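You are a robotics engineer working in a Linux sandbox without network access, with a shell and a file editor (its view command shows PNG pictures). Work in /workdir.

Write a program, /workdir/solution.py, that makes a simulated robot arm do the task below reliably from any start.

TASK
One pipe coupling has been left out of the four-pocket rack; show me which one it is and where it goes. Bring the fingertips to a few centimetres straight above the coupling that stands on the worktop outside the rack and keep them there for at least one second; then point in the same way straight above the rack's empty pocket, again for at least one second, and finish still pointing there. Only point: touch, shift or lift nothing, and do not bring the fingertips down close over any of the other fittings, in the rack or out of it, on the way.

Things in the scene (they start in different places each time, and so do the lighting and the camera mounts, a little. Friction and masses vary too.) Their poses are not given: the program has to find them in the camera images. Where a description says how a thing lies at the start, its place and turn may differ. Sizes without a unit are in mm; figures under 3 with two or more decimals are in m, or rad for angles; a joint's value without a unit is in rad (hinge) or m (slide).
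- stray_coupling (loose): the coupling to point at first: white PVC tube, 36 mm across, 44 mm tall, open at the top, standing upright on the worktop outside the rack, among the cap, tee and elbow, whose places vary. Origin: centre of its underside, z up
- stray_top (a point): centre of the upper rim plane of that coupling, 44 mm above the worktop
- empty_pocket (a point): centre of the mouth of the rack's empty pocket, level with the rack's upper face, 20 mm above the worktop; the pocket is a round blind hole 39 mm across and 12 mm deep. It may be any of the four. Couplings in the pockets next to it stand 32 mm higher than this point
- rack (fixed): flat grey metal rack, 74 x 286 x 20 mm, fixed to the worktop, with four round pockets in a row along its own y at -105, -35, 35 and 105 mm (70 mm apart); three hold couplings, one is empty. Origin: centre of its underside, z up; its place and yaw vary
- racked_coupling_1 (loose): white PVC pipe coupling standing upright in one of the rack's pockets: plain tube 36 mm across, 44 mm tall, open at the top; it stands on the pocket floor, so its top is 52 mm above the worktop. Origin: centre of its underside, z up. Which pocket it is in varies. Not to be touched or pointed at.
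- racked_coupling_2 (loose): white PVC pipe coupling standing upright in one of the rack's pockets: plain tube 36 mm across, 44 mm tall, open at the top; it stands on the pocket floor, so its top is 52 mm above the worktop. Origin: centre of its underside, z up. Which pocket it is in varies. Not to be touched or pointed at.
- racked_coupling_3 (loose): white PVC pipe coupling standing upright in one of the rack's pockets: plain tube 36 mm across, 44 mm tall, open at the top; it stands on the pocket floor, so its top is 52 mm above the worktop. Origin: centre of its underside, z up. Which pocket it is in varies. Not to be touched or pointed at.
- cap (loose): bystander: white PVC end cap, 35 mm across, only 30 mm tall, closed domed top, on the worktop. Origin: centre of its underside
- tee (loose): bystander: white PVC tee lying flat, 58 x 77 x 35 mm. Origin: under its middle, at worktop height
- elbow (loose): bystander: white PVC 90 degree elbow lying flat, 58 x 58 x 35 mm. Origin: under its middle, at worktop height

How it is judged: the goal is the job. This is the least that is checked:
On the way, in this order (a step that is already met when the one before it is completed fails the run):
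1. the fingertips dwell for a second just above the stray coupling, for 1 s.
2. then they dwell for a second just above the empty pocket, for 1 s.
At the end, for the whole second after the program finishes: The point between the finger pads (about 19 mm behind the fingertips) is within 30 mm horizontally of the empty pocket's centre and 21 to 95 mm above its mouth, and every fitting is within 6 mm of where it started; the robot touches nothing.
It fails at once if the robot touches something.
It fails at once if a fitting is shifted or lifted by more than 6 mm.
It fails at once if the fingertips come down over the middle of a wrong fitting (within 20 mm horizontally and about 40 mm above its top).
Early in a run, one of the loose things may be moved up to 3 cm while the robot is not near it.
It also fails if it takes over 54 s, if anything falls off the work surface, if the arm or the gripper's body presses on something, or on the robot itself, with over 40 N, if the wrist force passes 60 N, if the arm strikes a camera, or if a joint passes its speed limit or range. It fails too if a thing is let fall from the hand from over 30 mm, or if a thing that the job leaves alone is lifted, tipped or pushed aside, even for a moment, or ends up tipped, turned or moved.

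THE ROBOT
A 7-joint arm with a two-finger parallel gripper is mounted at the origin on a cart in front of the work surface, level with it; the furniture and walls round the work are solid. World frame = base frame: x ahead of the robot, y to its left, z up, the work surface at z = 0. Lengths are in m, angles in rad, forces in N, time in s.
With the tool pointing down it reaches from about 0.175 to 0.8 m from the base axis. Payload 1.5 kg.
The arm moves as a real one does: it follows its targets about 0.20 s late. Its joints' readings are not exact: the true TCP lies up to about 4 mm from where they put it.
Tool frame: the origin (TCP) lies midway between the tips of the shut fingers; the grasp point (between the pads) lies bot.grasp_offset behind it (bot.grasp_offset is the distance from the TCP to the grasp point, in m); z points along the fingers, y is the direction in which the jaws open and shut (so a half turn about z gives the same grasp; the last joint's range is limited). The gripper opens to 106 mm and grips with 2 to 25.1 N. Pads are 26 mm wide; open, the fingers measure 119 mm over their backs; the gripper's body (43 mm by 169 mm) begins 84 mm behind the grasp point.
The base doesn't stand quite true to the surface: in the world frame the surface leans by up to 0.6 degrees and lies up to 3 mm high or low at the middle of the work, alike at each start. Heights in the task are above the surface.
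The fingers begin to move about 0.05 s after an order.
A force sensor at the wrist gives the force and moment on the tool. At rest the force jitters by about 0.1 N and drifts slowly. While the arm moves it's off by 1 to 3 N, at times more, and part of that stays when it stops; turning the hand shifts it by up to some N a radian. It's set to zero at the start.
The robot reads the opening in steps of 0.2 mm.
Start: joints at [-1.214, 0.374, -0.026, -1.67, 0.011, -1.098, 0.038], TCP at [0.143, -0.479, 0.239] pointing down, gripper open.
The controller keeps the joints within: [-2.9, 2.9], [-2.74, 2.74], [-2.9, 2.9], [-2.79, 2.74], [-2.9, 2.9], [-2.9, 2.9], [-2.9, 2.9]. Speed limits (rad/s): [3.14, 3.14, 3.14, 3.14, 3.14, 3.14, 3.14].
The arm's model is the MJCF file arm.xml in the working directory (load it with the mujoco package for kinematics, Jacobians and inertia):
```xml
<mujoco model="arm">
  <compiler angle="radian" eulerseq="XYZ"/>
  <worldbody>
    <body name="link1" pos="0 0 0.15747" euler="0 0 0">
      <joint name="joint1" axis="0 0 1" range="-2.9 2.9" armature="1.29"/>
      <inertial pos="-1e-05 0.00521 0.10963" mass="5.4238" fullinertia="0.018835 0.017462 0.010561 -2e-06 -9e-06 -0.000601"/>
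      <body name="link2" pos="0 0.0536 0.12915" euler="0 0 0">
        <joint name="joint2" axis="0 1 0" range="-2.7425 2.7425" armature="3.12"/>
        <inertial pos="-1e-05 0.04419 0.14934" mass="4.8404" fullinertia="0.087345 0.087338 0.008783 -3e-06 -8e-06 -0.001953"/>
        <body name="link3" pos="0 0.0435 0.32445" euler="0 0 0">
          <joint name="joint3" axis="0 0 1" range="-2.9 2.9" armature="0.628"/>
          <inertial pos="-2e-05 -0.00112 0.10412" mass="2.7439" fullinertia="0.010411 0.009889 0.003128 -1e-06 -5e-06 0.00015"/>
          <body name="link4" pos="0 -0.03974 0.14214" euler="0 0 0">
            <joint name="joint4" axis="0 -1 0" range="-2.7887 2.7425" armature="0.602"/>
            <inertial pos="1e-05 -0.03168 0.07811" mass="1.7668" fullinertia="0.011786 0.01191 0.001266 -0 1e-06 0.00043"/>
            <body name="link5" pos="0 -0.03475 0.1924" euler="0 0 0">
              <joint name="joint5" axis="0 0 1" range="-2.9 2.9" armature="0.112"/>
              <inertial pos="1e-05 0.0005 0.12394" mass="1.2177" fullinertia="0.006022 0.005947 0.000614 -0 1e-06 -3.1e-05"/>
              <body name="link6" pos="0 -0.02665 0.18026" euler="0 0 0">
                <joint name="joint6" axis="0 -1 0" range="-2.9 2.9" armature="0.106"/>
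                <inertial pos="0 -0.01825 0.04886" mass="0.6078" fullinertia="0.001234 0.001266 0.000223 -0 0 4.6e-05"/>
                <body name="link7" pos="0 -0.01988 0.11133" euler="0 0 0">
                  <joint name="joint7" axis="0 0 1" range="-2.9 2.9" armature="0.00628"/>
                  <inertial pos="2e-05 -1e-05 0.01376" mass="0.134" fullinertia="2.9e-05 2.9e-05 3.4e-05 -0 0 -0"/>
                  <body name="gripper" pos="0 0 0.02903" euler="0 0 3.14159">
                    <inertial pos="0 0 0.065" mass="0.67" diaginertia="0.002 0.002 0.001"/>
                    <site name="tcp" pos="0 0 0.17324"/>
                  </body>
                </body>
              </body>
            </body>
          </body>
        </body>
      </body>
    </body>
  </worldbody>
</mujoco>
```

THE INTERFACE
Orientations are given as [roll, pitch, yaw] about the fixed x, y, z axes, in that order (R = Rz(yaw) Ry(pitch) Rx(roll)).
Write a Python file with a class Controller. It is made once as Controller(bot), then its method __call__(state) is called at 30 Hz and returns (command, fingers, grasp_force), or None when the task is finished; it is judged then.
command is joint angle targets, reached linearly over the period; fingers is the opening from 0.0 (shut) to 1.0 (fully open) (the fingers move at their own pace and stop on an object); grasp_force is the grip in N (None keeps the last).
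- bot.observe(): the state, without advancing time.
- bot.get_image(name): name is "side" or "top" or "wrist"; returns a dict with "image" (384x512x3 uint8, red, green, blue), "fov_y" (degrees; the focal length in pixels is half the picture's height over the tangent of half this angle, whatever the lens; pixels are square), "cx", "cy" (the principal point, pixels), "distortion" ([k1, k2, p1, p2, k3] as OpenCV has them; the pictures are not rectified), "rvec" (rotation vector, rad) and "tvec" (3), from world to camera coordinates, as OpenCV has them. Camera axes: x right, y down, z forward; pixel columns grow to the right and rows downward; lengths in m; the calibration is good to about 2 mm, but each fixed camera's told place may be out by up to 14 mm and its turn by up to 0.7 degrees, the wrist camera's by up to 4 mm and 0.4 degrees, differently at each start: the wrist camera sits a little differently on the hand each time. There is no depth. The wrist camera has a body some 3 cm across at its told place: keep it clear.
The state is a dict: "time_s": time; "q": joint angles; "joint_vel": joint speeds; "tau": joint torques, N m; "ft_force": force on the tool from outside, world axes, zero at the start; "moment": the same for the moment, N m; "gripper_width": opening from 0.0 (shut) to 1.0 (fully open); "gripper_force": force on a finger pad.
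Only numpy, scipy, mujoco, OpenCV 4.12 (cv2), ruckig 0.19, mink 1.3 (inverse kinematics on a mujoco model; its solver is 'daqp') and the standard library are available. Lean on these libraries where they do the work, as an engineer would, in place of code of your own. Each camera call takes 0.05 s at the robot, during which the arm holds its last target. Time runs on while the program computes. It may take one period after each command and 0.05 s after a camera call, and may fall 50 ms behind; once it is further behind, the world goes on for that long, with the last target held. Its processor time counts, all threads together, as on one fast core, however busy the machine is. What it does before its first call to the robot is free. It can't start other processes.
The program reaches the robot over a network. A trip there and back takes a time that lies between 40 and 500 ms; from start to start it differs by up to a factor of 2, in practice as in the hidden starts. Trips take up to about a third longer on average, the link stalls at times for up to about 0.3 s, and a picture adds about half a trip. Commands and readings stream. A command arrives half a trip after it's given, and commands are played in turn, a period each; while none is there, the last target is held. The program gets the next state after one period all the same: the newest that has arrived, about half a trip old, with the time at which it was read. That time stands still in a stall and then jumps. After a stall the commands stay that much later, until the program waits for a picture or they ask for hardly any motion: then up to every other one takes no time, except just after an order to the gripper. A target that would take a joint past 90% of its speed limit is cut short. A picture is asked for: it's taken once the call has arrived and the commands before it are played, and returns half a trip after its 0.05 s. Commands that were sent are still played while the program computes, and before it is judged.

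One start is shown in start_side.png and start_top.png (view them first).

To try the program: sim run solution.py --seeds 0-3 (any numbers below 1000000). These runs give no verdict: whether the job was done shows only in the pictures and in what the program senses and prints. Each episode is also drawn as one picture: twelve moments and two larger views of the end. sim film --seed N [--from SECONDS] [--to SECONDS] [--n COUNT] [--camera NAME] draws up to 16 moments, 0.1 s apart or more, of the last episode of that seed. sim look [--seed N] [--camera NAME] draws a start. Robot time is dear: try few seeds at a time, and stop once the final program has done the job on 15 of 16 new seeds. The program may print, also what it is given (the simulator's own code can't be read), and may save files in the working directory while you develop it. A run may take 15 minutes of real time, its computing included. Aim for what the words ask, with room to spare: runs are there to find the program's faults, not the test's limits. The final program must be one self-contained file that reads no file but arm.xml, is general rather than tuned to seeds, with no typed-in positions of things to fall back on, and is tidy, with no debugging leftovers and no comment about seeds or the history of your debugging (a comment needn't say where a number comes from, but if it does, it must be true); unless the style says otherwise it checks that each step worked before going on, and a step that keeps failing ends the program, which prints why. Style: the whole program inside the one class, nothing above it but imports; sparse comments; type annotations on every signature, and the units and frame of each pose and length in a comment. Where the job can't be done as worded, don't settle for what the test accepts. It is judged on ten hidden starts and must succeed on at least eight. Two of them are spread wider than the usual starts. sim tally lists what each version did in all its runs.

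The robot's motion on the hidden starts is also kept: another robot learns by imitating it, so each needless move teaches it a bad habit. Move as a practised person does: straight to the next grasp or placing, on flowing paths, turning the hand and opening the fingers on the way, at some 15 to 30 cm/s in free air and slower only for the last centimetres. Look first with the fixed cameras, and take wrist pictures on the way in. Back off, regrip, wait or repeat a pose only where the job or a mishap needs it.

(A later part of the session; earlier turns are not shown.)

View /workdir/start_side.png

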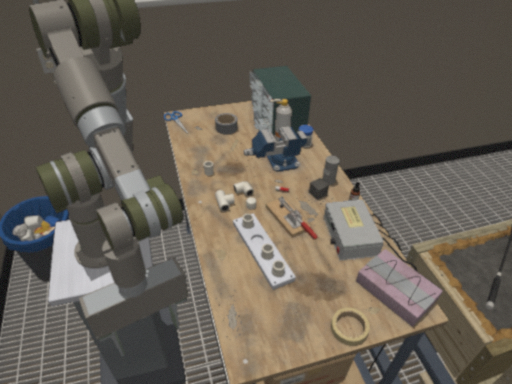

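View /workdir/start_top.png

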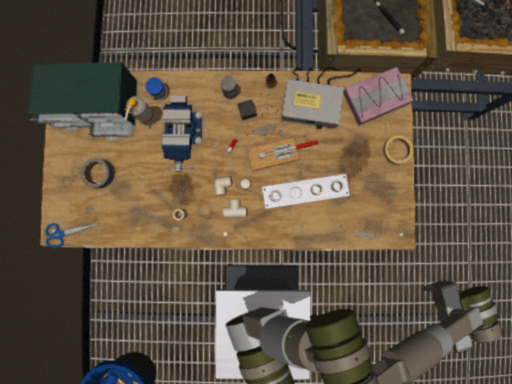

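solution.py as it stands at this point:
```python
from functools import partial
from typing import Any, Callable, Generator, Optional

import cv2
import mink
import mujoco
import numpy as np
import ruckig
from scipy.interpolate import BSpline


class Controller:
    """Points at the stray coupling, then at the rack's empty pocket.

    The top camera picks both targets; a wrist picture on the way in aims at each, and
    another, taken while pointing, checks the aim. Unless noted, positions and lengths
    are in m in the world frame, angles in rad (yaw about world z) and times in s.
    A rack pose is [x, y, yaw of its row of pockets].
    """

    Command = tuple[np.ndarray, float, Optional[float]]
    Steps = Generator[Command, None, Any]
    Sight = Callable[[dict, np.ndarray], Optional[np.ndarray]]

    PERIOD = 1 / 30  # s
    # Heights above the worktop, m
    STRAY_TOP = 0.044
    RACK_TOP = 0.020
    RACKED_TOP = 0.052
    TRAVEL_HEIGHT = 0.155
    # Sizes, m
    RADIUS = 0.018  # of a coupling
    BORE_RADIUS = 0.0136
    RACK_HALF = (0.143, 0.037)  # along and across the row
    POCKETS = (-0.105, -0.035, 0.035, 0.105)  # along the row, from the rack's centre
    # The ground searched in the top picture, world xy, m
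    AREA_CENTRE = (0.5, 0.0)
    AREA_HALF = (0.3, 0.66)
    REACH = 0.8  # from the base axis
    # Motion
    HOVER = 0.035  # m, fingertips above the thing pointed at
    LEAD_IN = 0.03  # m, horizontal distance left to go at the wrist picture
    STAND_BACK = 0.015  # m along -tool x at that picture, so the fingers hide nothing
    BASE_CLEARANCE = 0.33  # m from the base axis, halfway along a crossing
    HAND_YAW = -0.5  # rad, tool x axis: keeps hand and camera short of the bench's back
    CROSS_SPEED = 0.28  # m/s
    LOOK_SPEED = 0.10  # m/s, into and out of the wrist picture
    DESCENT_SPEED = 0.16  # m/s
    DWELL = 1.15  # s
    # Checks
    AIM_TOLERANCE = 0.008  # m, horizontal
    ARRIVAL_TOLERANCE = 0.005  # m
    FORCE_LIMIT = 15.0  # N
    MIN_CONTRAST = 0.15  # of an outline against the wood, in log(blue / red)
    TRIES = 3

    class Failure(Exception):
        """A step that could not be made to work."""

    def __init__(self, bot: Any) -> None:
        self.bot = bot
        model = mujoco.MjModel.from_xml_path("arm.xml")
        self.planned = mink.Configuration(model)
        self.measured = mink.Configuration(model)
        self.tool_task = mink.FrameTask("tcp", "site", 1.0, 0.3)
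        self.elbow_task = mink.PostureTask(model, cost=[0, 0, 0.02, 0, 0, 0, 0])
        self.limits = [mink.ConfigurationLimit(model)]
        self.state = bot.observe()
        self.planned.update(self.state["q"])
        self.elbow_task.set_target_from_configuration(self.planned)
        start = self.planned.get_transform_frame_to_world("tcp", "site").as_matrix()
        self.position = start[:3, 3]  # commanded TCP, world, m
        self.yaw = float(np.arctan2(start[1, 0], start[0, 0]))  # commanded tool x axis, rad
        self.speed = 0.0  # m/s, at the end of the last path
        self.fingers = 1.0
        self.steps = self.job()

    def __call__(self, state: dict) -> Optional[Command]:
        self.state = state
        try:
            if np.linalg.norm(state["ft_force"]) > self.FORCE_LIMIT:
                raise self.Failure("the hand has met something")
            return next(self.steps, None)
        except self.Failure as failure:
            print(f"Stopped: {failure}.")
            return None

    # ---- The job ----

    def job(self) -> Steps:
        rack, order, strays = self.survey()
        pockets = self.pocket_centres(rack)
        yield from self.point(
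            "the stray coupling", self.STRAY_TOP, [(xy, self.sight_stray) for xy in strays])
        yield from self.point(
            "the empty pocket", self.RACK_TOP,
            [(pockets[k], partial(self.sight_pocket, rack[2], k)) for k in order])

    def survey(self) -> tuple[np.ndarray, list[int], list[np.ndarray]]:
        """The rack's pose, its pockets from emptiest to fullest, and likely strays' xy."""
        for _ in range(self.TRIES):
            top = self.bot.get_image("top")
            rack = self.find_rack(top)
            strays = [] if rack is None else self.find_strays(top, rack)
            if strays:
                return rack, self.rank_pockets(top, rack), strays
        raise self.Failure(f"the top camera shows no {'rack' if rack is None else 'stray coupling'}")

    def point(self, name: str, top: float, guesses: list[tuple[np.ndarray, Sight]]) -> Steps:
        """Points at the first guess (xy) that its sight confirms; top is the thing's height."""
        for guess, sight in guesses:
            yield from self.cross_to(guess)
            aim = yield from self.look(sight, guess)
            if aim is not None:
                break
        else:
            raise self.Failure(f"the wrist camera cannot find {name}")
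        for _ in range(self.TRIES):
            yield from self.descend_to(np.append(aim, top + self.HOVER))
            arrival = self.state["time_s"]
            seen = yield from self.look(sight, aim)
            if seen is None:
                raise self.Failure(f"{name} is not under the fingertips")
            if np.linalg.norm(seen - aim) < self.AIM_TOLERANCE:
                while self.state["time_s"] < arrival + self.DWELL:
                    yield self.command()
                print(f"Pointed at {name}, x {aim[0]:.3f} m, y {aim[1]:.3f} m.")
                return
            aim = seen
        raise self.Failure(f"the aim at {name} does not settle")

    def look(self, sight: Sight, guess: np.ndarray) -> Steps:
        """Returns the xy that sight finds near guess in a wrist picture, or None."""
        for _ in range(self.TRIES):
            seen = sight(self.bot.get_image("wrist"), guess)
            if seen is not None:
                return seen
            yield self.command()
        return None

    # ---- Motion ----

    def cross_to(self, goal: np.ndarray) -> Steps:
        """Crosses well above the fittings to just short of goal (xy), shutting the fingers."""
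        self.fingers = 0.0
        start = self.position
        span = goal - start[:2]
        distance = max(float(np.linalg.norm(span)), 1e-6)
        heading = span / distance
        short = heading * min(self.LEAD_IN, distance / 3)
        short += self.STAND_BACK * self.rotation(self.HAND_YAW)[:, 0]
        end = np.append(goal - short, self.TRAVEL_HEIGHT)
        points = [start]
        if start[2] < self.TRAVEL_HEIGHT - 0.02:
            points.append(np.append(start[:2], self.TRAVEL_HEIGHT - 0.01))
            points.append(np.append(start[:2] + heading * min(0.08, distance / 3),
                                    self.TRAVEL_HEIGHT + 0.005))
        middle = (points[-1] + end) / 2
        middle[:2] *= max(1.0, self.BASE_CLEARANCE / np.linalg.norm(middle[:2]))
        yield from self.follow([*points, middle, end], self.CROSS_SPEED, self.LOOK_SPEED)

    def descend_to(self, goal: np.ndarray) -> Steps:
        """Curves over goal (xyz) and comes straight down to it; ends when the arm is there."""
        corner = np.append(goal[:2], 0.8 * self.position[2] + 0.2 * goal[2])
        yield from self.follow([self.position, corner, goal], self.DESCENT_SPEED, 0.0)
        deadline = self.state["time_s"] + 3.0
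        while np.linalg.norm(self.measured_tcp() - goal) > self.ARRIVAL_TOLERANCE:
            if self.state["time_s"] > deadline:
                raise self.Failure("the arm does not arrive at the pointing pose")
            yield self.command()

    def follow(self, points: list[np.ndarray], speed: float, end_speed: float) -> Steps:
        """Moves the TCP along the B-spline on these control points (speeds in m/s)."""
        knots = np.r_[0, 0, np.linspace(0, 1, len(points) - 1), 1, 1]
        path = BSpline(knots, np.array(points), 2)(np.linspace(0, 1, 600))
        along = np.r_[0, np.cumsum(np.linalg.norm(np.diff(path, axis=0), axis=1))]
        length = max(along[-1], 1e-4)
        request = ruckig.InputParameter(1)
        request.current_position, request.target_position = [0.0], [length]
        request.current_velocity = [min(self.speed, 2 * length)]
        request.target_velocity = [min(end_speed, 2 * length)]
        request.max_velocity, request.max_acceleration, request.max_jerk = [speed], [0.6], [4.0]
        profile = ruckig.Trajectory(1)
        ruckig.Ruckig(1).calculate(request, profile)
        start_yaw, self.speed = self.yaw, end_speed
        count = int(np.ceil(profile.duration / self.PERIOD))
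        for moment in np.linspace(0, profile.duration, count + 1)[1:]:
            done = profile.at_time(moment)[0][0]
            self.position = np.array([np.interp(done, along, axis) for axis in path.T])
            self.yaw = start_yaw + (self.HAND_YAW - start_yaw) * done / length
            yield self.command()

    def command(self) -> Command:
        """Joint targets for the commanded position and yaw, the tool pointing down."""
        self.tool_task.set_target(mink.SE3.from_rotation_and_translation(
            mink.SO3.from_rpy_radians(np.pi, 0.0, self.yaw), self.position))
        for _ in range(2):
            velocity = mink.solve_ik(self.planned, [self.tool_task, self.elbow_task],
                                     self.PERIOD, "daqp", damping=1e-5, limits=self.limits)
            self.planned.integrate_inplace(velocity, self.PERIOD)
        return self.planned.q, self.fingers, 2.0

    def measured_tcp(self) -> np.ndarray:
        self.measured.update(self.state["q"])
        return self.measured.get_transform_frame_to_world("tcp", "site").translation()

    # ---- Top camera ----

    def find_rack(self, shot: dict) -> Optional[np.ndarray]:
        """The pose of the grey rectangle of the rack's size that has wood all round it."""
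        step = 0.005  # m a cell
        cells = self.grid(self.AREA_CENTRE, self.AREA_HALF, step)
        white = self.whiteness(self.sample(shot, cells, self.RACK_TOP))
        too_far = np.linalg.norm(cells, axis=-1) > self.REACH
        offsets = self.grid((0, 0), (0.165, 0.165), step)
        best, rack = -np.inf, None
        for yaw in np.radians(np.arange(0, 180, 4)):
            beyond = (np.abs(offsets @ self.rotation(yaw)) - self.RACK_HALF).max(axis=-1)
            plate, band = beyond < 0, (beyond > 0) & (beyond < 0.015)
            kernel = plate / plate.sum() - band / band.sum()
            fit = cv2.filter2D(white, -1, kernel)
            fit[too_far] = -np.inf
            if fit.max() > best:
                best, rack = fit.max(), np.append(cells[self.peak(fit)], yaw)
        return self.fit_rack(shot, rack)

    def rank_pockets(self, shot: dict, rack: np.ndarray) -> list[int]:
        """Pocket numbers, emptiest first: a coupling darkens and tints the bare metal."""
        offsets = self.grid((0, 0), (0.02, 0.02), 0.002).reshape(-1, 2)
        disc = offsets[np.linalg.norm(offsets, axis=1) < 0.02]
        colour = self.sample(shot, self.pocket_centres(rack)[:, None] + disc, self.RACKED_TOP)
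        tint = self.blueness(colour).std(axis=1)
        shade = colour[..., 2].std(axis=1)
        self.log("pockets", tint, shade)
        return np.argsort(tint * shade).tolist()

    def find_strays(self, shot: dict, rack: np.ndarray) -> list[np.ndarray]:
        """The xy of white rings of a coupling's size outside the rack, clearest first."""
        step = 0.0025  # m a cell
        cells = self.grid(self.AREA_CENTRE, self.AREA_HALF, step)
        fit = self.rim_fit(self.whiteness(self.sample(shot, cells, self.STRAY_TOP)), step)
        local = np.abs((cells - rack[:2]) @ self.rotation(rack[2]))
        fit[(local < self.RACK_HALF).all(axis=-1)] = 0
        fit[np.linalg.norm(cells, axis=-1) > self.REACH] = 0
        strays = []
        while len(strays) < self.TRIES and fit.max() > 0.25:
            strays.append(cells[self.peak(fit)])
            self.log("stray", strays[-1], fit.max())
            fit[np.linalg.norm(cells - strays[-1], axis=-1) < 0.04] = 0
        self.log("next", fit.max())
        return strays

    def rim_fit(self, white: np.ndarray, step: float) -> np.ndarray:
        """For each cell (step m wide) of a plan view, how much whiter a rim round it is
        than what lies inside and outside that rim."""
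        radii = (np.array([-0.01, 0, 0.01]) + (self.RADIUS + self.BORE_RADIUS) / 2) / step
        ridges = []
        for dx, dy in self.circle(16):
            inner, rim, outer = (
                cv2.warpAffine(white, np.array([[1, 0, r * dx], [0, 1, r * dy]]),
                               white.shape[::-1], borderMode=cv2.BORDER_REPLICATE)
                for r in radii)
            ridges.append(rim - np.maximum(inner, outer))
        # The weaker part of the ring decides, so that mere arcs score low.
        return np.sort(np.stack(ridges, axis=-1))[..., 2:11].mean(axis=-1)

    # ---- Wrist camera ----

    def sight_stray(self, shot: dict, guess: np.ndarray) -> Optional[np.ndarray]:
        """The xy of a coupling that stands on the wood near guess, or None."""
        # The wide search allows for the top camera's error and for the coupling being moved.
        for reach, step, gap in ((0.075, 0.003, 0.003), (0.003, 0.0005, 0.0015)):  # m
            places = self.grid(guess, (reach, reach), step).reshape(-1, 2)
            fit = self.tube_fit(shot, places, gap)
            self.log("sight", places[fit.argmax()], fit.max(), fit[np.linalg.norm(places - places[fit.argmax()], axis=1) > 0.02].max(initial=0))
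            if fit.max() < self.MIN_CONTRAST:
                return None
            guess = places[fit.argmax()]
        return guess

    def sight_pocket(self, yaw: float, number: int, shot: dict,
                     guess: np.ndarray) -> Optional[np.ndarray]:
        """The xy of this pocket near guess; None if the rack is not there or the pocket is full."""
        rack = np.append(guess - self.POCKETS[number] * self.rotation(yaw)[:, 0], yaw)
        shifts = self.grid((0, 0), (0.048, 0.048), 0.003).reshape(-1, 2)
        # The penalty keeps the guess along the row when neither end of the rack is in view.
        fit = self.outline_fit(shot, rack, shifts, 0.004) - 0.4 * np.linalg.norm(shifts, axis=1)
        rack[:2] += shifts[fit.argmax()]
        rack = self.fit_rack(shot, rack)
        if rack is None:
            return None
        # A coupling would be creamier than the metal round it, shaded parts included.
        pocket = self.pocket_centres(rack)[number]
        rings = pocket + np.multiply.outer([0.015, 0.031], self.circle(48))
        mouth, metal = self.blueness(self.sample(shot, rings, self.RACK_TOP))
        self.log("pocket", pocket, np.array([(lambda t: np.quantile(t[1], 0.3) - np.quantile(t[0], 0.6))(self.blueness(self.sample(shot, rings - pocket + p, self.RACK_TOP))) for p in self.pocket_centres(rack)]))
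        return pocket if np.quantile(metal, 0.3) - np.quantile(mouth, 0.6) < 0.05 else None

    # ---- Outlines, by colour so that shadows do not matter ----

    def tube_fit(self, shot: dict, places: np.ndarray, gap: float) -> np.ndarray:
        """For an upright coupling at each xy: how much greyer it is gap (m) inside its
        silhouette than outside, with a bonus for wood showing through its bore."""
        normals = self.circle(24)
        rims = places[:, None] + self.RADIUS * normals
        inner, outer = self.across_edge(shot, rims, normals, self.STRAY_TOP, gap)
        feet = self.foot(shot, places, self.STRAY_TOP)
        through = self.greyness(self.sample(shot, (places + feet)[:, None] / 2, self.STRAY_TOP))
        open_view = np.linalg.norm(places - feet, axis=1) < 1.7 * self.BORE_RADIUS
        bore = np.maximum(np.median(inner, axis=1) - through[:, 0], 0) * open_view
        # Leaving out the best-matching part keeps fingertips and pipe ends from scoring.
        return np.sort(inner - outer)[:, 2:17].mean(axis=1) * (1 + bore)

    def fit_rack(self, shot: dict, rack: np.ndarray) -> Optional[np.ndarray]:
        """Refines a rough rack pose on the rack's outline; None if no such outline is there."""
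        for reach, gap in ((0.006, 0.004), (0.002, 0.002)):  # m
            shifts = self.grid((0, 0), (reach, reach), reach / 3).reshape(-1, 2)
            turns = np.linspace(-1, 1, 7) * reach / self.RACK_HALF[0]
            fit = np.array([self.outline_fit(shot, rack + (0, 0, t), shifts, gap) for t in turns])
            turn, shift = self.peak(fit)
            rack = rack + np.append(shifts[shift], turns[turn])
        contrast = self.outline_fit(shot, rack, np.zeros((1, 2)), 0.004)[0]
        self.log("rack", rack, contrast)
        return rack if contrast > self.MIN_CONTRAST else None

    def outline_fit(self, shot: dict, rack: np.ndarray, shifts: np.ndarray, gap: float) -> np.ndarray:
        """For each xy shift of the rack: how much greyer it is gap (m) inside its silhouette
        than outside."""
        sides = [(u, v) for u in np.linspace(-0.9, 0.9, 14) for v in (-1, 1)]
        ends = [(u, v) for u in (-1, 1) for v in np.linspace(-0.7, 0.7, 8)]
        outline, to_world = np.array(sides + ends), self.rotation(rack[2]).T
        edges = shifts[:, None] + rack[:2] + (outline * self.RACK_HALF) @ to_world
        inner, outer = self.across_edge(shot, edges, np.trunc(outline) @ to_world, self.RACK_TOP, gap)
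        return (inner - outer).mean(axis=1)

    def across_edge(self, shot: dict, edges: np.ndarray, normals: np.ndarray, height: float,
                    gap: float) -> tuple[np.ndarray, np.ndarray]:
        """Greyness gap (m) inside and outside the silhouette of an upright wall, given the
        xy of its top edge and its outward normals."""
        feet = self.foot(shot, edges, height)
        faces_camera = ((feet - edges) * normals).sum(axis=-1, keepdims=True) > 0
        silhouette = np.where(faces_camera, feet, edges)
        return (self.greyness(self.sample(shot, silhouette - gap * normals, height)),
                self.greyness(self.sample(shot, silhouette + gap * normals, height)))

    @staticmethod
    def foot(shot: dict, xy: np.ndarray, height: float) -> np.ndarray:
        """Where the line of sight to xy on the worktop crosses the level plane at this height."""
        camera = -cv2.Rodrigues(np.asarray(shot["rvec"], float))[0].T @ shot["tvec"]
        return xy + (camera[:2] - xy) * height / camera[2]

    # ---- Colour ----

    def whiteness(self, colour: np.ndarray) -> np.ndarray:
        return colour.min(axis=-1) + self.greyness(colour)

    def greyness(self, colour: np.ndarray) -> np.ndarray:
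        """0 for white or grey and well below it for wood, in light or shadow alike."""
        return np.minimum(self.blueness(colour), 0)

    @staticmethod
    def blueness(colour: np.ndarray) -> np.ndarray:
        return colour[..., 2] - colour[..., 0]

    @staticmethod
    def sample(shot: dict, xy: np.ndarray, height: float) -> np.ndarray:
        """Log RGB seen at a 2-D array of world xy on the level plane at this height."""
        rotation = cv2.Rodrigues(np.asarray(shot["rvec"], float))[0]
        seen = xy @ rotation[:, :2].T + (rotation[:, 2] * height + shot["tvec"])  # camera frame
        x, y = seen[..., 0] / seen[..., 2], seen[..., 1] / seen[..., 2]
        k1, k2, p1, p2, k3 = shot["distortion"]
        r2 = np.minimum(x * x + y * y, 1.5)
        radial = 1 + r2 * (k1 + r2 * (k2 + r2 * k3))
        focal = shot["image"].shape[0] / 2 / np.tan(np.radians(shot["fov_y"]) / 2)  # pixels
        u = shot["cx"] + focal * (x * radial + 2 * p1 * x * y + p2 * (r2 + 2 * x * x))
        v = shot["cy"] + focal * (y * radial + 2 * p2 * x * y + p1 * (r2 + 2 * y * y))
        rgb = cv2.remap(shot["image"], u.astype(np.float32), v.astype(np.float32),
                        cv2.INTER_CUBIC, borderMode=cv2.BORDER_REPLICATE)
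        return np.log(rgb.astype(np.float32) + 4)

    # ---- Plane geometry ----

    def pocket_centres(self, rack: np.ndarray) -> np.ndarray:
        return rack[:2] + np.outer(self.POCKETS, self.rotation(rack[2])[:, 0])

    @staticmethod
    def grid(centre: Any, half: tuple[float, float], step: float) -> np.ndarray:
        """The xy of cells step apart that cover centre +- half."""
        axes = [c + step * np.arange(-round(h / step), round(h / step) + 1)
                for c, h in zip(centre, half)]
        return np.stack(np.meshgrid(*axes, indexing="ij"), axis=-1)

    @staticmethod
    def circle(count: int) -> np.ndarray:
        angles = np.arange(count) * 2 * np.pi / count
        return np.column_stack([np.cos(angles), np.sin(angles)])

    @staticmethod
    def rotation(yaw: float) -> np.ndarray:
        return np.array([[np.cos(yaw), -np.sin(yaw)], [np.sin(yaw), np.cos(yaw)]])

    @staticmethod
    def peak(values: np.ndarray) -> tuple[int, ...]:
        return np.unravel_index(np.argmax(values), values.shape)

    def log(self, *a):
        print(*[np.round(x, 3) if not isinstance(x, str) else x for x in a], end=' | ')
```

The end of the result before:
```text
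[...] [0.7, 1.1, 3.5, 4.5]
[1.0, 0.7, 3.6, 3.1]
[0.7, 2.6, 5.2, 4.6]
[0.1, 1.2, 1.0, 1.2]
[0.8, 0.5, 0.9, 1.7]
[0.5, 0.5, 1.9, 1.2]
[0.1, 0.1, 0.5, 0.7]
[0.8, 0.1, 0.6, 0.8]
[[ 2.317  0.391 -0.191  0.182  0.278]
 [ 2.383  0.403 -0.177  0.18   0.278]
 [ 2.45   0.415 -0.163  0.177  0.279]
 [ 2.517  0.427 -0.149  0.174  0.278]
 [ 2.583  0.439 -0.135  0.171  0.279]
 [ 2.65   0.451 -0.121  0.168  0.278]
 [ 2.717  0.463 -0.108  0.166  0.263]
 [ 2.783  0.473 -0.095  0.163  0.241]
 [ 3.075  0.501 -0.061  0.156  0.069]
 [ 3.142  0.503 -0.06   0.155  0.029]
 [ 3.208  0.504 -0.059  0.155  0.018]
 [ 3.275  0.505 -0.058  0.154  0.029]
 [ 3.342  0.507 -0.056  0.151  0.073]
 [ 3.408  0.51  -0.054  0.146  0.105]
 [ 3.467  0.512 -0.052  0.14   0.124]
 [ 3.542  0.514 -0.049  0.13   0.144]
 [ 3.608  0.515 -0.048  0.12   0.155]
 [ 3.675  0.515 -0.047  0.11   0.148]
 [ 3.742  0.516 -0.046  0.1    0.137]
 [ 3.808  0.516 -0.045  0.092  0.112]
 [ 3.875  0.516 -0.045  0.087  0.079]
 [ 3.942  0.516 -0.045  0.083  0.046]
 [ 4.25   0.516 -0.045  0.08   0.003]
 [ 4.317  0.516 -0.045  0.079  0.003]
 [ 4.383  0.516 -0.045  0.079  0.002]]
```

```bash
cd /workdir; python - <<'E'
import re
s=open('solution.py').read()
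s=s[:s.index("\n    def log(")]
s=re.sub(r"\n *self\.log\(.*","",s)
s=s.replace('''            if np.linalg.norm(seen - aim) < self.AIM_TOLERANCE:
''','''            miss = np.linalg.norm(seen - aim)
            if miss < self.AIM_TOLERANCE:
''')
s=s.replace('''print(f"Pointed at {name}, x {aim[0]:.3f} m, y {aim[1]:.3f} m.")''','''print(f"Pointed at {name} at x {aim[0]:.3f} m, y {aim[1]:.3f} m; "
                      f"seen {miss * 1000:.0f} mm from there.")''')
s=s.replace('''        raise self.Failure(f"the top camera shows no {'rack' if rack is None else 'stray coupling'}")''','''        missing = "rack" if rack is None else "stray coupling"
        raise self.Failure(f"the top camera shows no {missing}")''')
s=s.replace("    MIN_CONTRAST =","    MIN_RIM = 0.25  # whiteness of a rim over its surroundings in the top picture\n    MAX_TINT = 0.05  # of an empty pocket against the rack, in log(blue / red)\n    MIN_CONTRAST =")
s=s.replace("fit.max() > 0.25","fit.max() > self.MIN_RIM")
s=s.replace('''        return pocket if np.quantile(metal, 0.3) - np.quantile(mouth, 0.6) < 0.05 else None''','''        tint = np.quantile(metal, 0.3) - np.quantile(mouth, 0.6)
        return pocket if tint < self.MAX_TINT else None''')
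s=s.replace("self.circle(48))\n","self.circle(48))  # m\n")
s=s.replace('''    def measured_tcp(self) -> np.ndarray:
''','''    def measured_tcp(self) -> np.ndarray:
        """The TCP by the joint readings, world, m."""
''')
s=s.replace('''    def pocket_centres(self, rack: np.ndarray) -> np.ndarray:
''','''    def pocket_centres(self, rack: np.ndarray) -> np.ndarray:
        """The four pockets' xy, world, m."""
''')
s=s.replace("offsets = self.grid((0, 0), (0.165, 0.165), step)","offsets = self.grid((0, 0), (0.165, 0.165), step)  # m from the rack's centre")
s=s.replace("(0.02, 0.02), 0.002).reshape(-1, 2)","(0.02, 0.02), 0.002).reshape(-1, 2)  # m from a pocket")
s=s.replace("(0.048, 0.048), 0.003).reshape(-1, 2)","(0.048, 0.048), 0.003).reshape(-1, 2)  # world, m")
s=s.replace("+ 3.0\n","+ 3.0  # s\n")
s=s.replace('''        request.max_velocity, request.max_acceleration, request.max_jerk = [speed], [0.6], [4.0]
''','''        request.max_velocity = [speed]
        request.max_acceleration, request.max_jerk = [0.6], [4.0]  # m/s^2, m/s^3
''')
s=s.replace("self.fingers, 2.0\n","self.fingers, 2.0  # rad, opening, N\n")
s=s.replace("        if start[2] < self.TRAVEL_HEIGHT - 0.02:\n","        if start[2] < self.TRAVEL_HEIGHT - 0.02:  # rise first, clear of the neighbours\n")
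open('solution.py','w').write(s)
E
cat solution.py; sim run solution.py --seeds 1000-1003
```

```text
from functools import partial
from typing import Any, Callable, Generator, Optional

import cv2
import mink
import mujoco
import numpy as np
import ruckig
from scipy.interpolate import BSpline


class Controller:
    """Points at the stray coupling, then at the rack's empty pocket.

    The top camera picks both targets; a wrist picture on the way in aims at each, and
    another, taken while pointing, checks the aim. Unless noted, positions and lengths
    are in m in the world frame, angles in rad (yaw about world z) and times in s.
    A rack pose is [x, y, yaw of its row of pockets].
    """

    Command = tuple[np.ndarray, float, Optional[float]]
    Steps = Generator[Command, None, Any]
    Sight = Callable[[dict, np.ndarray], Optional[np.ndarray]]

    PERIOD = 1 / 30  # s
    # Heights above the worktop, m
    STRAY_TOP = 0.044
    RACK_TOP = 0.020
    RACKED_TOP = 0.052
    TRAVEL_HEIGHT = 0.155
    # Sizes, m
    RADIUS = 0.018  # of a coupling
    BORE_RADIUS = 0.0136
    RACK_HALF = (0.143, 0.037)  # along and across the row
    POCKETS = (-0.105, -0.035, 0.035, 0.105)  # along the row, from the rack's centre
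    # The ground searched in the top picture, world xy, m
    AREA_CENTRE = (0.5, 0.0)
    AREA_HALF = (0.3, 0.66)
    REACH = 0.8  # from the base axis
    # Motion
    HOVER = 0.035  # m, fingertips above the thing pointed at
    LEAD_IN = 0.03  # m, horizontal distance left to go at the wrist picture
    STAND_BACK = 0.015  # m along -tool x at that picture, so the fingers hide nothing
    BASE_CLEARANCE = 0.33  # m from the base axis, halfway along a crossing
    HAND_YAW = -0.5  # rad, tool x axis: keeps hand and camera short of the bench's back
    CROSS_SPEED = 0.28  # m/s
    LOOK_SPEED = 0.10  # m/s, into and out of the wrist picture
    DESCENT_SPEED = 0.16  # m/s
    DWELL = 1.15  # s
    # Checks
    AIM_TOLERANCE = 0.008  # m, horizontal
    ARRIVAL_TOLERANCE = 0.005  # m
    FORCE_LIMIT = 15.0  # N
    MIN_RIM = 0.25  # whiteness of a rim over its surroundings in the top picture
    MAX_TINT = 0.05  # of an empty pocket against the rack, in log(blue / red)
    MIN_CONTRAST = 0.15  # of an outline against the wood, in log(blue / red)
    TRIES = 3

    class Failure(Exception):
        """A step that could not be made to work."""

    def __init__(self, bot: Any) -> None:
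        self.bot = bot
        model = mujoco.MjModel.from_xml_path("arm.xml")
        self.planned = mink.Configuration(model)
        self.measured = mink.Configuration(model)
        self.tool_task = mink.FrameTask("tcp", "site", 1.0, 0.3)
        self.elbow_task = mink.PostureTask(model, cost=[0, 0, 0.02, 0, 0, 0, 0])
        self.limits = [mink.ConfigurationLimit(model)]
        self.state = bot.observe()
        self.planned.update(self.state["q"])
        self.elbow_task.set_target_from_configuration(self.planned)
        start = self.planned.get_transform_frame_to_world("tcp", "site").as_matrix()
        self.position = start[:3, 3]  # commanded TCP, world, m
        self.yaw = float(np.arctan2(start[1, 0], start[0, 0]))  # commanded tool x axis, rad
        self.speed = 0.0  # m/s, at the end of the last path
        self.fingers = 1.0
        self.steps = self.job()

    def __call__(self, state: dict) -> Optional[Command]:
        self.state = state
        try:
            if np.linalg.norm(state["ft_force"]) > self.FORCE_LIMIT:
                raise self.Failure("the hand has met something")
            return next(self.steps, None)
        except self.Failure as failure:
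            print(f"Stopped: {failure}.")
            return None

    # ---- The job ----

    def job(self) -> Steps:
        rack, order, strays = self.survey()
        pockets = self.pocket_centres(rack)
        yield from self.point(
            "the stray coupling", self.STRAY_TOP, [(xy, self.sight_stray) for xy in strays])
        yield from self.point(
            "the empty pocket", self.RACK_TOP,
            [(pockets[k], partial(self.sight_pocket, rack[2], k)) for k in order])

    def survey(self) -> tuple[np.ndarray, list[int], list[np.ndarray]]:
        """The rack's pose, its pockets from emptiest to fullest, and likely strays' xy."""
        for _ in range(self.TRIES):
            top = self.bot.get_image("top")
            rack = self.find_rack(top)
            strays = [] if rack is None else self.find_strays(top, rack)
            if strays:
                return rack, self.rank_pockets(top, rack), strays
        missing = "rack" if rack is None else "stray coupling"
        raise self.Failure(f"the top camera shows no {missing}")

    def point(self, name: str, top: float, guesses: list[tuple[np.ndarray, Sight]]) -> Steps:
        """Points at the first guess (xy) that its sight confirms; top is the thing's height."""
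        for guess, sight in guesses:
            yield from self.cross_to(guess)
            aim = yield from self.look(sight, guess)
            if aim is not None:
                break
        else:
            raise self.Failure(f"the wrist camera cannot find {name}")
        for _ in range(self.TRIES):
            yield from self.descend_to(np.append(aim, top + self.HOVER))
            arrival = self.state["time_s"]
            seen = yield from self.look(sight, aim)
            if seen is None:
                raise self.Failure(f"{name} is not under the fingertips")
            miss = np.linalg.norm(seen - aim)
            if miss < self.AIM_TOLERANCE:
                while self.state["time_s"] < arrival + self.DWELL:
                    yield self.command()
                print(f"Pointed at {name} at x {aim[0]:.3f} m, y {aim[1]:.3f} m; "
                      f"seen {miss * 1000:.0f} mm from there.")
                return
            aim = seen
        raise self.Failure(f"the aim at {name} does not settle")

    def look(self, sight: Sight, guess: np.ndarray) -> Steps:
        """Returns the xy that sight finds near guess in a wrist picture, or None."""
        for _ in range(self.TRIES):
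            seen = sight(self.bot.get_image("wrist"), guess)
            if seen is not None:
                return seen
            yield self.command()
        return None

    # ---- Motion ----

    def cross_to(self, goal: np.ndarray) -> Steps:
        """Crosses well above the fittings to just short of goal (xy), shutting the fingers."""
        self.fingers = 0.0
        start = self.position
        span = goal - start[:2]
        distance = max(float(np.linalg.norm(span)), 1e-6)
        heading = span / distance
        short = heading * min(self.LEAD_IN, distance / 3)
        short += self.STAND_BACK * self.rotation(self.HAND_YAW)[:, 0]
        end = np.append(goal - short, self.TRAVEL_HEIGHT)
        points = [start]
        if start[2] < self.TRAVEL_HEIGHT - 0.02:  # rise first, clear of the neighbours
            points.append(np.append(start[:2], self.TRAVEL_HEIGHT - 0.01))
            points.append(np.append(start[:2] + heading * min(0.08, distance / 3),
                                    self.TRAVEL_HEIGHT + 0.005))
        middle = (points[-1] + end) / 2
        middle[:2] *= max(1.0, self.BASE_CLEARANCE / np.linalg.norm(middle[:2]))
        yield from self.follow([*points, middle, end], self.CROSS_SPEED, self.LOOK_SPEED)

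    def descend_to(self, goal: np.ndarray) -> Steps:
        """Curves over goal (xyz) and comes straight down to it; ends when the arm is there."""
        corner = np.append(goal[:2], 0.8 * self.position[2] + 0.2 * goal[2])
        yield from self.follow([self.position, corner, goal], self.DESCENT_SPEED, 0.0)
        deadline = self.state["time_s"] + 3.0  # s
        while np.linalg.norm(self.measured_tcp() - goal) > self.ARRIVAL_TOLERANCE:
            if self.state["time_s"] > deadline:
                raise self.Failure("the arm does not arrive at the pointing pose")
            yield self.command()

    def follow(self, points: list[np.ndarray], speed: float, end_speed: float) -> Steps:
        """Moves the TCP along the B-spline on these control points (speeds in m/s)."""
        knots = np.r_[0, 0, np.linspace(0, 1, len(points) - 1), 1, 1]
        path = BSpline(knots, np.array(points), 2)(np.linspace(0, 1, 600))
        along = np.r_[0, np.cumsum(np.linalg.norm(np.diff(path, axis=0), axis=1))]
        length = max(along[-1], 1e-4)
        request = ruckig.InputParameter(1)
        request.current_position, request.target_position = [0.0], [length]
        request.current_velocity = [min(self.speed, 2 * length)]
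        request.target_velocity = [min(end_speed, 2 * length)]
        request.max_velocity = [speed]
        request.max_acceleration, request.max_jerk = [0.6], [4.0]  # m/s^2, m/s^3
        profile = ruckig.Trajectory(1)
        ruckig.Ruckig(1).calculate(request, profile)
        start_yaw, self.speed = self.yaw, end_speed
        count = int(np.ceil(profile.duration / self.PERIOD))
        for moment in np.linspace(0, profile.duration, count + 1)[1:]:
            done = profile.at_time(moment)[0][0]
            self.position = np.array([np.interp(done, along, axis) for axis in path.T])
            self.yaw = start_yaw + (self.HAND_YAW - start_yaw) * done / length
            yield self.command()

    def command(self) -> Command:
        """Joint targets for the commanded position and yaw, the tool pointing down."""
        self.tool_task.set_target(mink.SE3.from_rotation_and_translation(
            mink.SO3.from_rpy_radians(np.pi, 0.0, self.yaw), self.position))
        for _ in range(2):
            velocity = mink.solve_ik(self.planned, [self.tool_task, self.elbow_task],
                                     self.PERIOD, "daqp", damping=1e-5, limits=self.limits)
            self.planned.integrate_inplace(velocity, self.PERIOD)
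        return self.planned.q, self.fingers, 2.0  # rad, opening, N

    def measured_tcp(self) -> np.ndarray:
        """The TCP by the joint readings, world, m."""
        self.measured.update(self.state["q"])
        return self.measured.get_transform_frame_to_world("tcp", "site").translation()

    # ---- Top camera ----

    def find_rack(self, shot: dict) -> Optional[np.ndarray]:
        """The pose of the grey rectangle of the rack's size that has wood all round it."""
        step = 0.005  # m a cell
        cells = self.grid(self.AREA_CENTRE, self.AREA_HALF, step)
        white = self.whiteness(self.sample(shot, cells, self.RACK_TOP))
        too_far = np.linalg.norm(cells, axis=-1) > self.REACH
        offsets = self.grid((0, 0), (0.165, 0.165), step)  # m from the rack's centre
        best, rack = -np.inf, None
        for yaw in np.radians(np.arange(0, 180, 4)):
            beyond = (np.abs(offsets @ self.rotation(yaw)) - self.RACK_HALF).max(axis=-1)
            plate, band = beyond < 0, (beyond > 0) & (beyond < 0.015)
            kernel = plate / plate.sum() - band / band.sum()
            fit = cv2.filter2D(white, -1, kernel)
            fit[too_far] = -np.inf
            if fit.max() > best:
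                best, rack = fit.max(), np.append(cells[self.peak(fit)], yaw)
        return self.fit_rack(shot, rack)

    def rank_pockets(self, shot: dict, rack: np.ndarray) -> list[int]:
        """Pocket numbers, emptiest first: a coupling darkens and tints the bare metal."""
        offsets = self.grid((0, 0), (0.02, 0.02), 0.002).reshape(-1, 2)  # m from a pocket
        disc = offsets[np.linalg.norm(offsets, axis=1) < 0.02]
        colour = self.sample(shot, self.pocket_centres(rack)[:, None] + disc, self.RACKED_TOP)
        tint = self.blueness(colour).std(axis=1)
        shade = colour[..., 2].std(axis=1)
        return np.argsort(tint * shade).tolist()

    def find_strays(self, shot: dict, rack: np.ndarray) -> list[np.ndarray]:
        """The xy of white rings of a coupling's size outside the rack, clearest first."""
        step = 0.0025  # m a cell
        cells = self.grid(self.AREA_CENTRE, self.AREA_HALF, step)
        fit = self.rim_fit(self.whiteness(self.sample(shot, cells, self.STRAY_TOP)), step)
        local = np.abs((cells - rack[:2]) @ self.rotation(rack[2]))
        fit[(local < self.RACK_HALF).all(axis=-1)] = 0
        fit[np.linalg.norm(cells, axis=-1) > self.REACH] = 0
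        strays = []
        while len(strays) < self.TRIES and fit.max() > self.MIN_RIM:
            strays.append(cells[self.peak(fit)])
            fit[np.linalg.norm(cells - strays[-1], axis=-1) < 0.04] = 0
        return strays

    def rim_fit(self, white: np.ndarray, step: float) -> np.ndarray:
        """For each cell (step m wide) of a plan view, how much whiter a rim round it is
        than what lies inside and outside that rim."""
        radii = (np.array([-0.01, 0, 0.01]) + (self.RADIUS + self.BORE_RADIUS) / 2) / step
        ridges = []
        for dx, dy in self.circle(16):
            inner, rim, outer = (
                cv2.warpAffine(white, np.array([[1, 0, r * dx], [0, 1, r * dy]]),
                               white.shape[::-1], borderMode=cv2.BORDER_REPLICATE)
                for r in radii)
            ridges.append(rim - np.maximum(inner, outer))
        # The weaker part of the ring decides, so that mere arcs score low.
        return np.sort(np.stack(ridges, axis=-1))[..., 2:11].mean(axis=-1)

    # ---- Wrist camera ----

    def sight_stray(self, shot: dict, guess: np.ndarray) -> Optional[np.ndarray]:
        """The xy of a coupling that stands on the wood near guess, or None."""
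        # The wide search allows for the top camera's error and for the coupling being moved.
        for reach, step, gap in ((0.075, 0.003, 0.003), (0.003, 0.0005, 0.0015)):  # m
            places = self.grid(guess, (reach, reach), step).reshape(-1, 2)
            fit = self.tube_fit(shot, places, gap)
            if fit.max() < self.MIN_CONTRAST:
                return None
            guess = places[fit.argmax()]
        return guess

    def sight_pocket(self, yaw: float, number: int, shot: dict,
                     guess: np.ndarray) -> Optional[np.ndarray]:
        """The xy of this pocket near guess; None if the rack is not there or the pocket is full."""
        rack = np.append(guess - self.POCKETS[number] * self.rotation(yaw)[:, 0], yaw)
        shifts = self.grid((0, 0), (0.048, 0.048), 0.003).reshape(-1, 2)  # world, m
        # The penalty keeps the guess along the row when neither end of the rack is in view.
        fit = self.outline_fit(shot, rack, shifts, 0.004) - 0.4 * np.linalg.norm(shifts, axis=1)
        rack[:2] += shifts[fit.argmax()]
        rack = self.fit_rack(shot, rack)
        if rack is None:
            return None
        # A coupling would be creamier than the metal round it, shaded parts included.
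        pocket = self.pocket_centres(rack)[number]
        rings = pocket + np.multiply.outer([0.015, 0.031], self.circle(48))  # m
        mouth, metal = self.blueness(self.sample(shot, rings, self.RACK_TOP))
        tint = np.quantile(metal, 0.3) - np.quantile(mouth, 0.6)
        return pocket if tint < self.MAX_TINT else None

    # ---- Outlines, by colour so that shadows do not matter ----

    def tube_fit(self, shot: dict, places: np.ndarray, gap: float) -> np.ndarray:
        """For an upright coupling at each xy: how much greyer it is gap (m) inside its
        silhouette than outside, with a bonus for wood showing through its bore."""
        normals = self.circle(24)
        rims = places[:, None] + self.RADIUS * normals
        inner, outer = self.across_edge(shot, rims, normals, self.STRAY_TOP, gap)
        feet = self.foot(shot, places, self.STRAY_TOP)
        through = self.greyness(self.sample(shot, (places + feet)[:, None] / 2, self.STRAY_TOP))
        open_view = np.linalg.norm(places - feet, axis=1) < 1.7 * self.BORE_RADIUS
        bore = np.maximum(np.median(inner, axis=1) - through[:, 0], 0) * open_view
        # Leaving out the best-matching part keeps fingertips and pipe ends from scoring.
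        return np.sort(inner - outer)[:, 2:17].mean(axis=1) * (1 + bore)

    def fit_rack(self, shot: dict, rack: np.ndarray) -> Optional[np.ndarray]:
        """Refines a rough rack pose on the rack's outline; None if no such outline is there."""
        for reach, gap in ((0.006, 0.004), (0.002, 0.002)):  # m
            shifts = self.grid((0, 0), (reach, reach), reach / 3).reshape(-1, 2)
            turns = np.linspace(-1, 1, 7) * reach / self.RACK_HALF[0]
            fit = np.array([self.outline_fit(shot, rack + (0, 0, t), shifts, gap) for t in turns])
            turn, shift = self.peak(fit)
            rack = rack + np.append(shifts[shift], turns[turn])
        contrast = self.outline_fit(shot, rack, np.zeros((1, 2)), 0.004)[0]
        return rack if contrast > self.MIN_CONTRAST else None

    def outline_fit(self, shot: dict, rack: np.ndarray, shifts: np.ndarray, gap: float) -> np.ndarray:
        """For each xy shift of the rack: how much greyer it is gap (m) inside its silhouette
        than outside."""
        sides = [(u, v) for u in np.linspace(-0.9, 0.9, 14) for v in (-1, 1)]
        ends = [(u, v) for u in (-1, 1) for v in np.linspace(-0.7, 0.7, 8)]
        outline, to_world = np.array(sides + ends), self.rotation(rack[2]).T
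        edges = shifts[:, None] + rack[:2] + (outline * self.RACK_HALF) @ to_world
        inner, outer = self.across_edge(shot, edges, np.trunc(outline) @ to_world, self.RACK_TOP, gap)
        return (inner - outer).mean(axis=1)

    def across_edge(self, shot: dict, edges: np.ndarray, normals: np.ndarray, height: float,
                    gap: float) -> tuple[np.ndarray, np.ndarray]:
        """Greyness gap (m) inside and outside the silhouette of an upright wall, given the
        xy of its top edge and its outward normals."""
        feet = self.foot(shot, edges, height)
        faces_camera = ((feet - edges) * normals).sum(axis=-1, keepdims=True) > 0
        silhouette = np.where(faces_camera, feet, edges)
        return (self.greyness(self.sample(shot, silhouette - gap * normals, height)),
                self.greyness(self.sample(shot, silhouette + gap * normals, height)))

    @staticmethod
    def foot(shot: dict, xy: np.ndarray, height: float) -> np.ndarray:
        """Where the line of sight to xy on the worktop crosses the level plane at this height."""
        camera = -cv2.Rodrigues(np.asarray(shot["rvec"], float))[0].T @ shot["tvec"]
        return xy + (camera[:2] - xy) * height / camera[2]

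    # ---- Colour ----

    def whiteness(self, colour: np.ndarray) -> np.ndarray:
        return colour.min(axis=-1) + self.greyness(colour)

    def greyness(self, colour: np.ndarray) -> np.ndarray:
        """0 for white or grey and well below it for wood, in light or shadow alike."""
        return np.minimum(self.blueness(colour), 0)

    @staticmethod
    def blueness(colour: np.ndarray) -> np.ndarray:
        return colour[..., 2] - colour[..., 0]

    @staticmethod
    def sample(shot: dict, xy: np.ndarray, height: float) -> np.ndarray:
        """Log RGB seen at a 2-D array of world xy on the level plane at this height."""
        rotation = cv2.Rodrigues(np.asarray(shot["rvec"], float))[0]
        seen = xy @ rotation[:, :2].T + (rotation[:, 2] * height + shot["tvec"])  # camera frame
        x, y = seen[..., 0] / seen[..., 2], seen[..., 1] / seen[..., 2]
        k1, k2, p1, p2, k3 = shot["distortion"]
        r2 = np.minimum(x * x + y * y, 1.5)
        radial = 1 + r2 * (k1 + r2 * (k2 + r2 * k3))
        focal = shot["image"].shape[0] / 2 / np.tan(np.radians(shot["fov_y"]) / 2)  # pixels
        u = shot["cx"] + focal * (x * radial + 2 * p1 * x * y + p2 * (r2 + 2 * x * x))
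        v = shot["cy"] + focal * (y * radial + 2 * p2 * x * y + p1 * (r2 + 2 * y * y))
        rgb = cv2.remap(shot["image"], u.astype(np.float32), v.astype(np.float32),
                        cv2.INTER_CUBIC, borderMode=cv2.BORDER_REPLICATE)
        return np.log(rgb.astype(np.float32) + 4)

    # ---- Plane geometry ----

    def pocket_centres(self, rack: np.ndarray) -> np.ndarray:
        """The four pockets' xy, world, m."""
        return rack[:2] + np.outer(self.POCKETS, self.rotation(rack[2])[:, 0])

    @staticmethod
    def grid(centre: Any, half: tuple[float, float], step: float) -> np.ndarray:
        """The xy of cells step apart that cover centre +- half."""
        axes = [c + step * np.arange(-round(h / step), round(h / step) + 1)
                for c, h in zip(centre, half)]
        return np.stack(np.meshgrid(*axes, indexing="ij"), axis=-1)

    @staticmethod
    def circle(count: int) -> np.ndarray:
        angles = np.arange(count) * 2 * np.pi / count
        return np.column_stack([np.cos(angles), np.sin(angles)])

    @staticmethod
    def rotation(yaw: float) -> np.ndarray:
        return np.array([[np.cos(yaw), -np.sin(yaw)], [np.sin(yaw), np.cos(yaw)]])

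    @staticmethod
    def peak(values: np.ndarray) -> tuple[int, ...]:
        return np.unravel_index(np.argmax(values), values.shape)
seed 1000: ran (12.01 s, 0.13 s of it while the program computed)
  peaks (forces smoothed over 0.04 s; joint_speed as a share of its limit): {'wrist_N': 1.1, 'joint_speed': 0.27}
  printed:
    Pointed at the stray coupling at x 0.443 m, y 0.232 m; seen 1 mm from there.
    Pointed at the empty pocket at x 0.435 m, y -0.227 m; seen 3 mm from there.
seed 1001: ran (12.69 s, 0.14 s of it while the program computed)
  peaks (forces smoothed over 0.04 s; joint_speed as a share of its limit): {'wrist_N': 1.22, 'joint_speed': 0.29}
  printed:
    Pointed at the stray coupling at x 0.362 m, y 0.230 m; seen 2 mm from there.
    Pointed at the empty pocket at x 0.399 m, y -0.372 m; seen 1 mm from there.
seed 1002: ran (11.2 s, 0.08 s of it while the program computed)
  peaks (forces smoothed over 0.04 s; joint_speed as a share of its limit): {'wrist_N': 0.93, 'joint_speed': 0.29}
  printed:
    Pointed at the stray coupling at x 0.369 m, y 0.205 m; seen 3 mm from there.
    Pointed at the empty pocket at x 0.428 m, y -0.091 m; seen 1 mm from there.
seed 1003: ran (10.68 s, 0.12 s of it while the program computed)
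  peaks (forces smoothed over 0.04 s; joint_speed as a share of its limit): {'wrist_N': 1.01, 'joint_speed': 0.22}
  printed:
    Pointed at the stray coupling at x 0.549 m, y 0.093 m; seen 2 mm from there.
    Pointed at the empty pocket at x 0.507 m, y -0.156 m; seen 1 mm from there.
seed 1000 drawn, picture: /workdir/pics/film_32_1000.png
seed 1001 drawn, picture: /workdir/pics/film_32_1001.png
seed 1002 drawn, picture: /workdir/pics/film_32_1002.png
seed 1003 drawn, picture: /workdir/pics/film_32_1003.png
4 run
```

View /workdir/pics/film_32_1003.png

```bash
cd /workdir; sim run solution.py --seeds 1004-1009 | grep -v drawn
```

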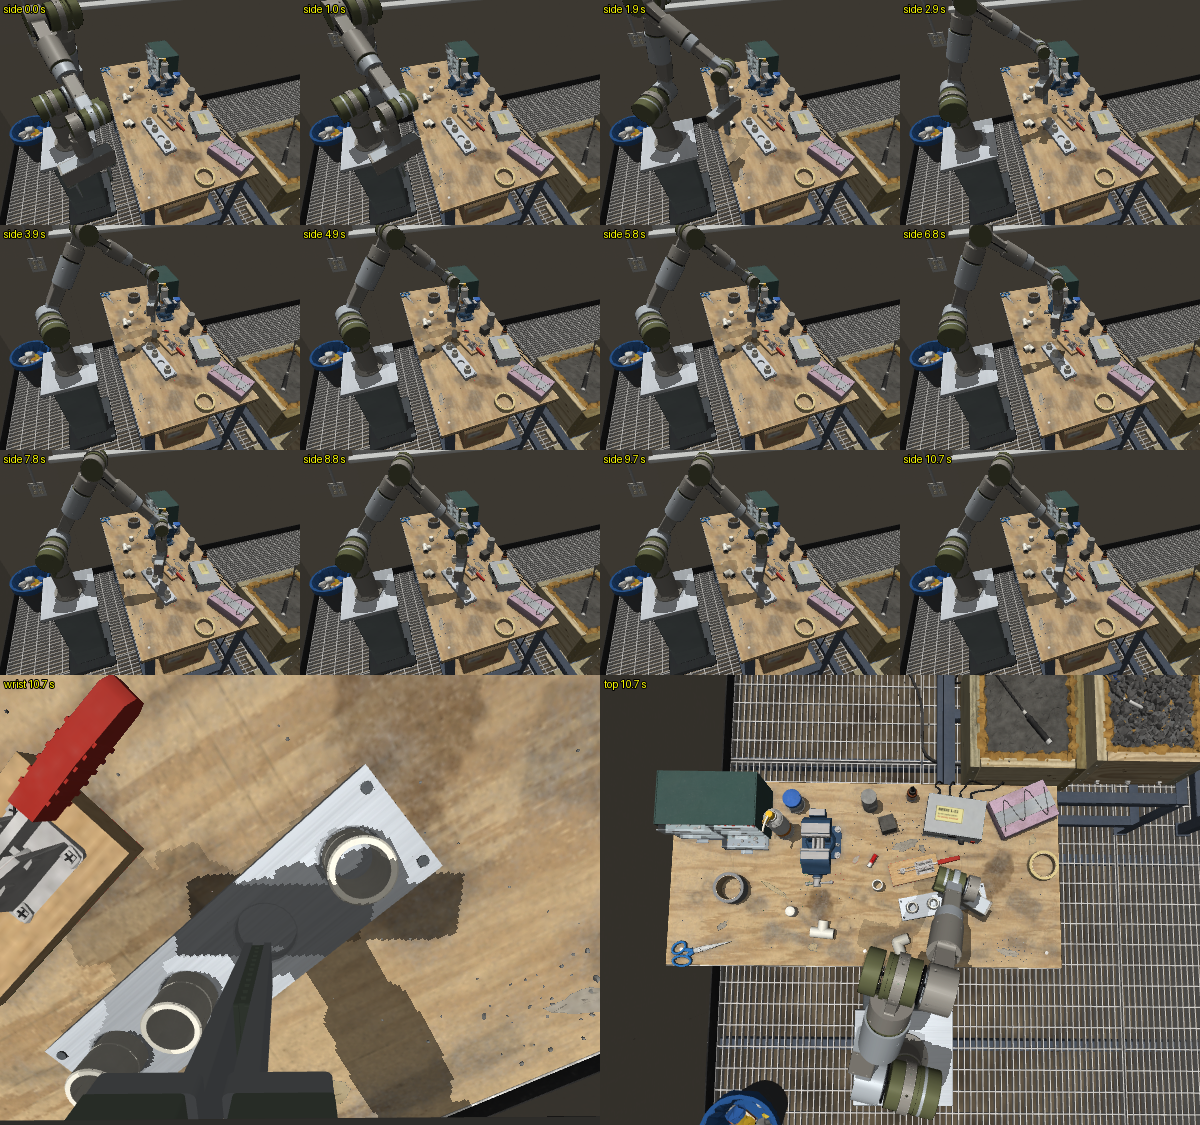

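```text
seed 1004: ran (12.53 s, 0.14 s of it while the program computed)
  peaks (forces smoothed over 0.04 s; joint_speed as a share of its limit): {'wrist_N': 1.19, 'joint_speed': 0.29}
  printed:
    Pointed at the stray coupling at x 0.417 m, y 0.349 m; seen 3 mm from there.
    Pointed at the empty pocket at x 0.420 m, y -0.163 m; seen 1 mm from there.
seed 1005: ran (12.91 s, 0.12 s of it while the program computed)
  peaks (forces smoothed over 0.04 s; joint_speed as a share of its limit): {'wrist_N': 1.1, 'joint_speed': 0.28}
  printed:
    Pointed at the stray coupling at x 0.499 m, y 0.385 m; seen 2 mm from there.
    Pointed at the empty pocket at x 0.448 m, y -0.244 m; seen 1 mm from there.
seed 1006: ran (11.19 s, 0.09 s of it while the program computed)
  peaks (forces smoothed over 0.04 s; joint_speed as a share of its limit): {'wrist_N': 0.95, 'joint_speed': 0.25}
  printed:
    Pointed at the stray coupling at x 0.457 m, y 0.100 m; seen 2 mm from there.
    Pointed at the empty pocket at x 0.449 m, y -0.241 m; seen 1 mm from there.
seed 1007: ran (11.8 s, 0.14 s of it while the program computed)
  peaks (forces smoothed over 0.04 s; joint_speed as a share of its limit): {'wrist_N': 1.14, 'joint_speed': 0.31}
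  printed:
    Pointed at the stray coupling at x 0.340 m, y 0.300 m; seen 2 mm from there.
    Pointed at the empty pocket at x 0.395 m, y -0.147 m; seen 0 mm from there.
seed 1008: ran (11.02 s, 0.15 s of it while the program computed)
  peaks (forces smoothed over 0.04 s; joint_speed as a share of its limit): {'wrist_N': 0.95, 'joint_speed': 0.25}
  printed:
    Pointed at the stray coupling at x 0.458 m, y 0.122 m; seen 2 mm from there.
    Pointed at the empty pocket at x 0.560 m, y -0.235 m; seen 1 mm from there.
seed 1009: ran (12.13 s, 0.12 s of it while the program computed)
  peaks (forces smoothed over 0.04 s; joint_speed as a share of its limit): {'wrist_N': 1.2, 'joint_speed': 0.27}
  printed:
    Pointed at the stray coupling at x 0.466 m, y 0.244 m; seen 3 mm from there.
    Pointed at the empty pocket at x 0.412 m, y -0.253 m; seen 2 mm from there.
6 run
```

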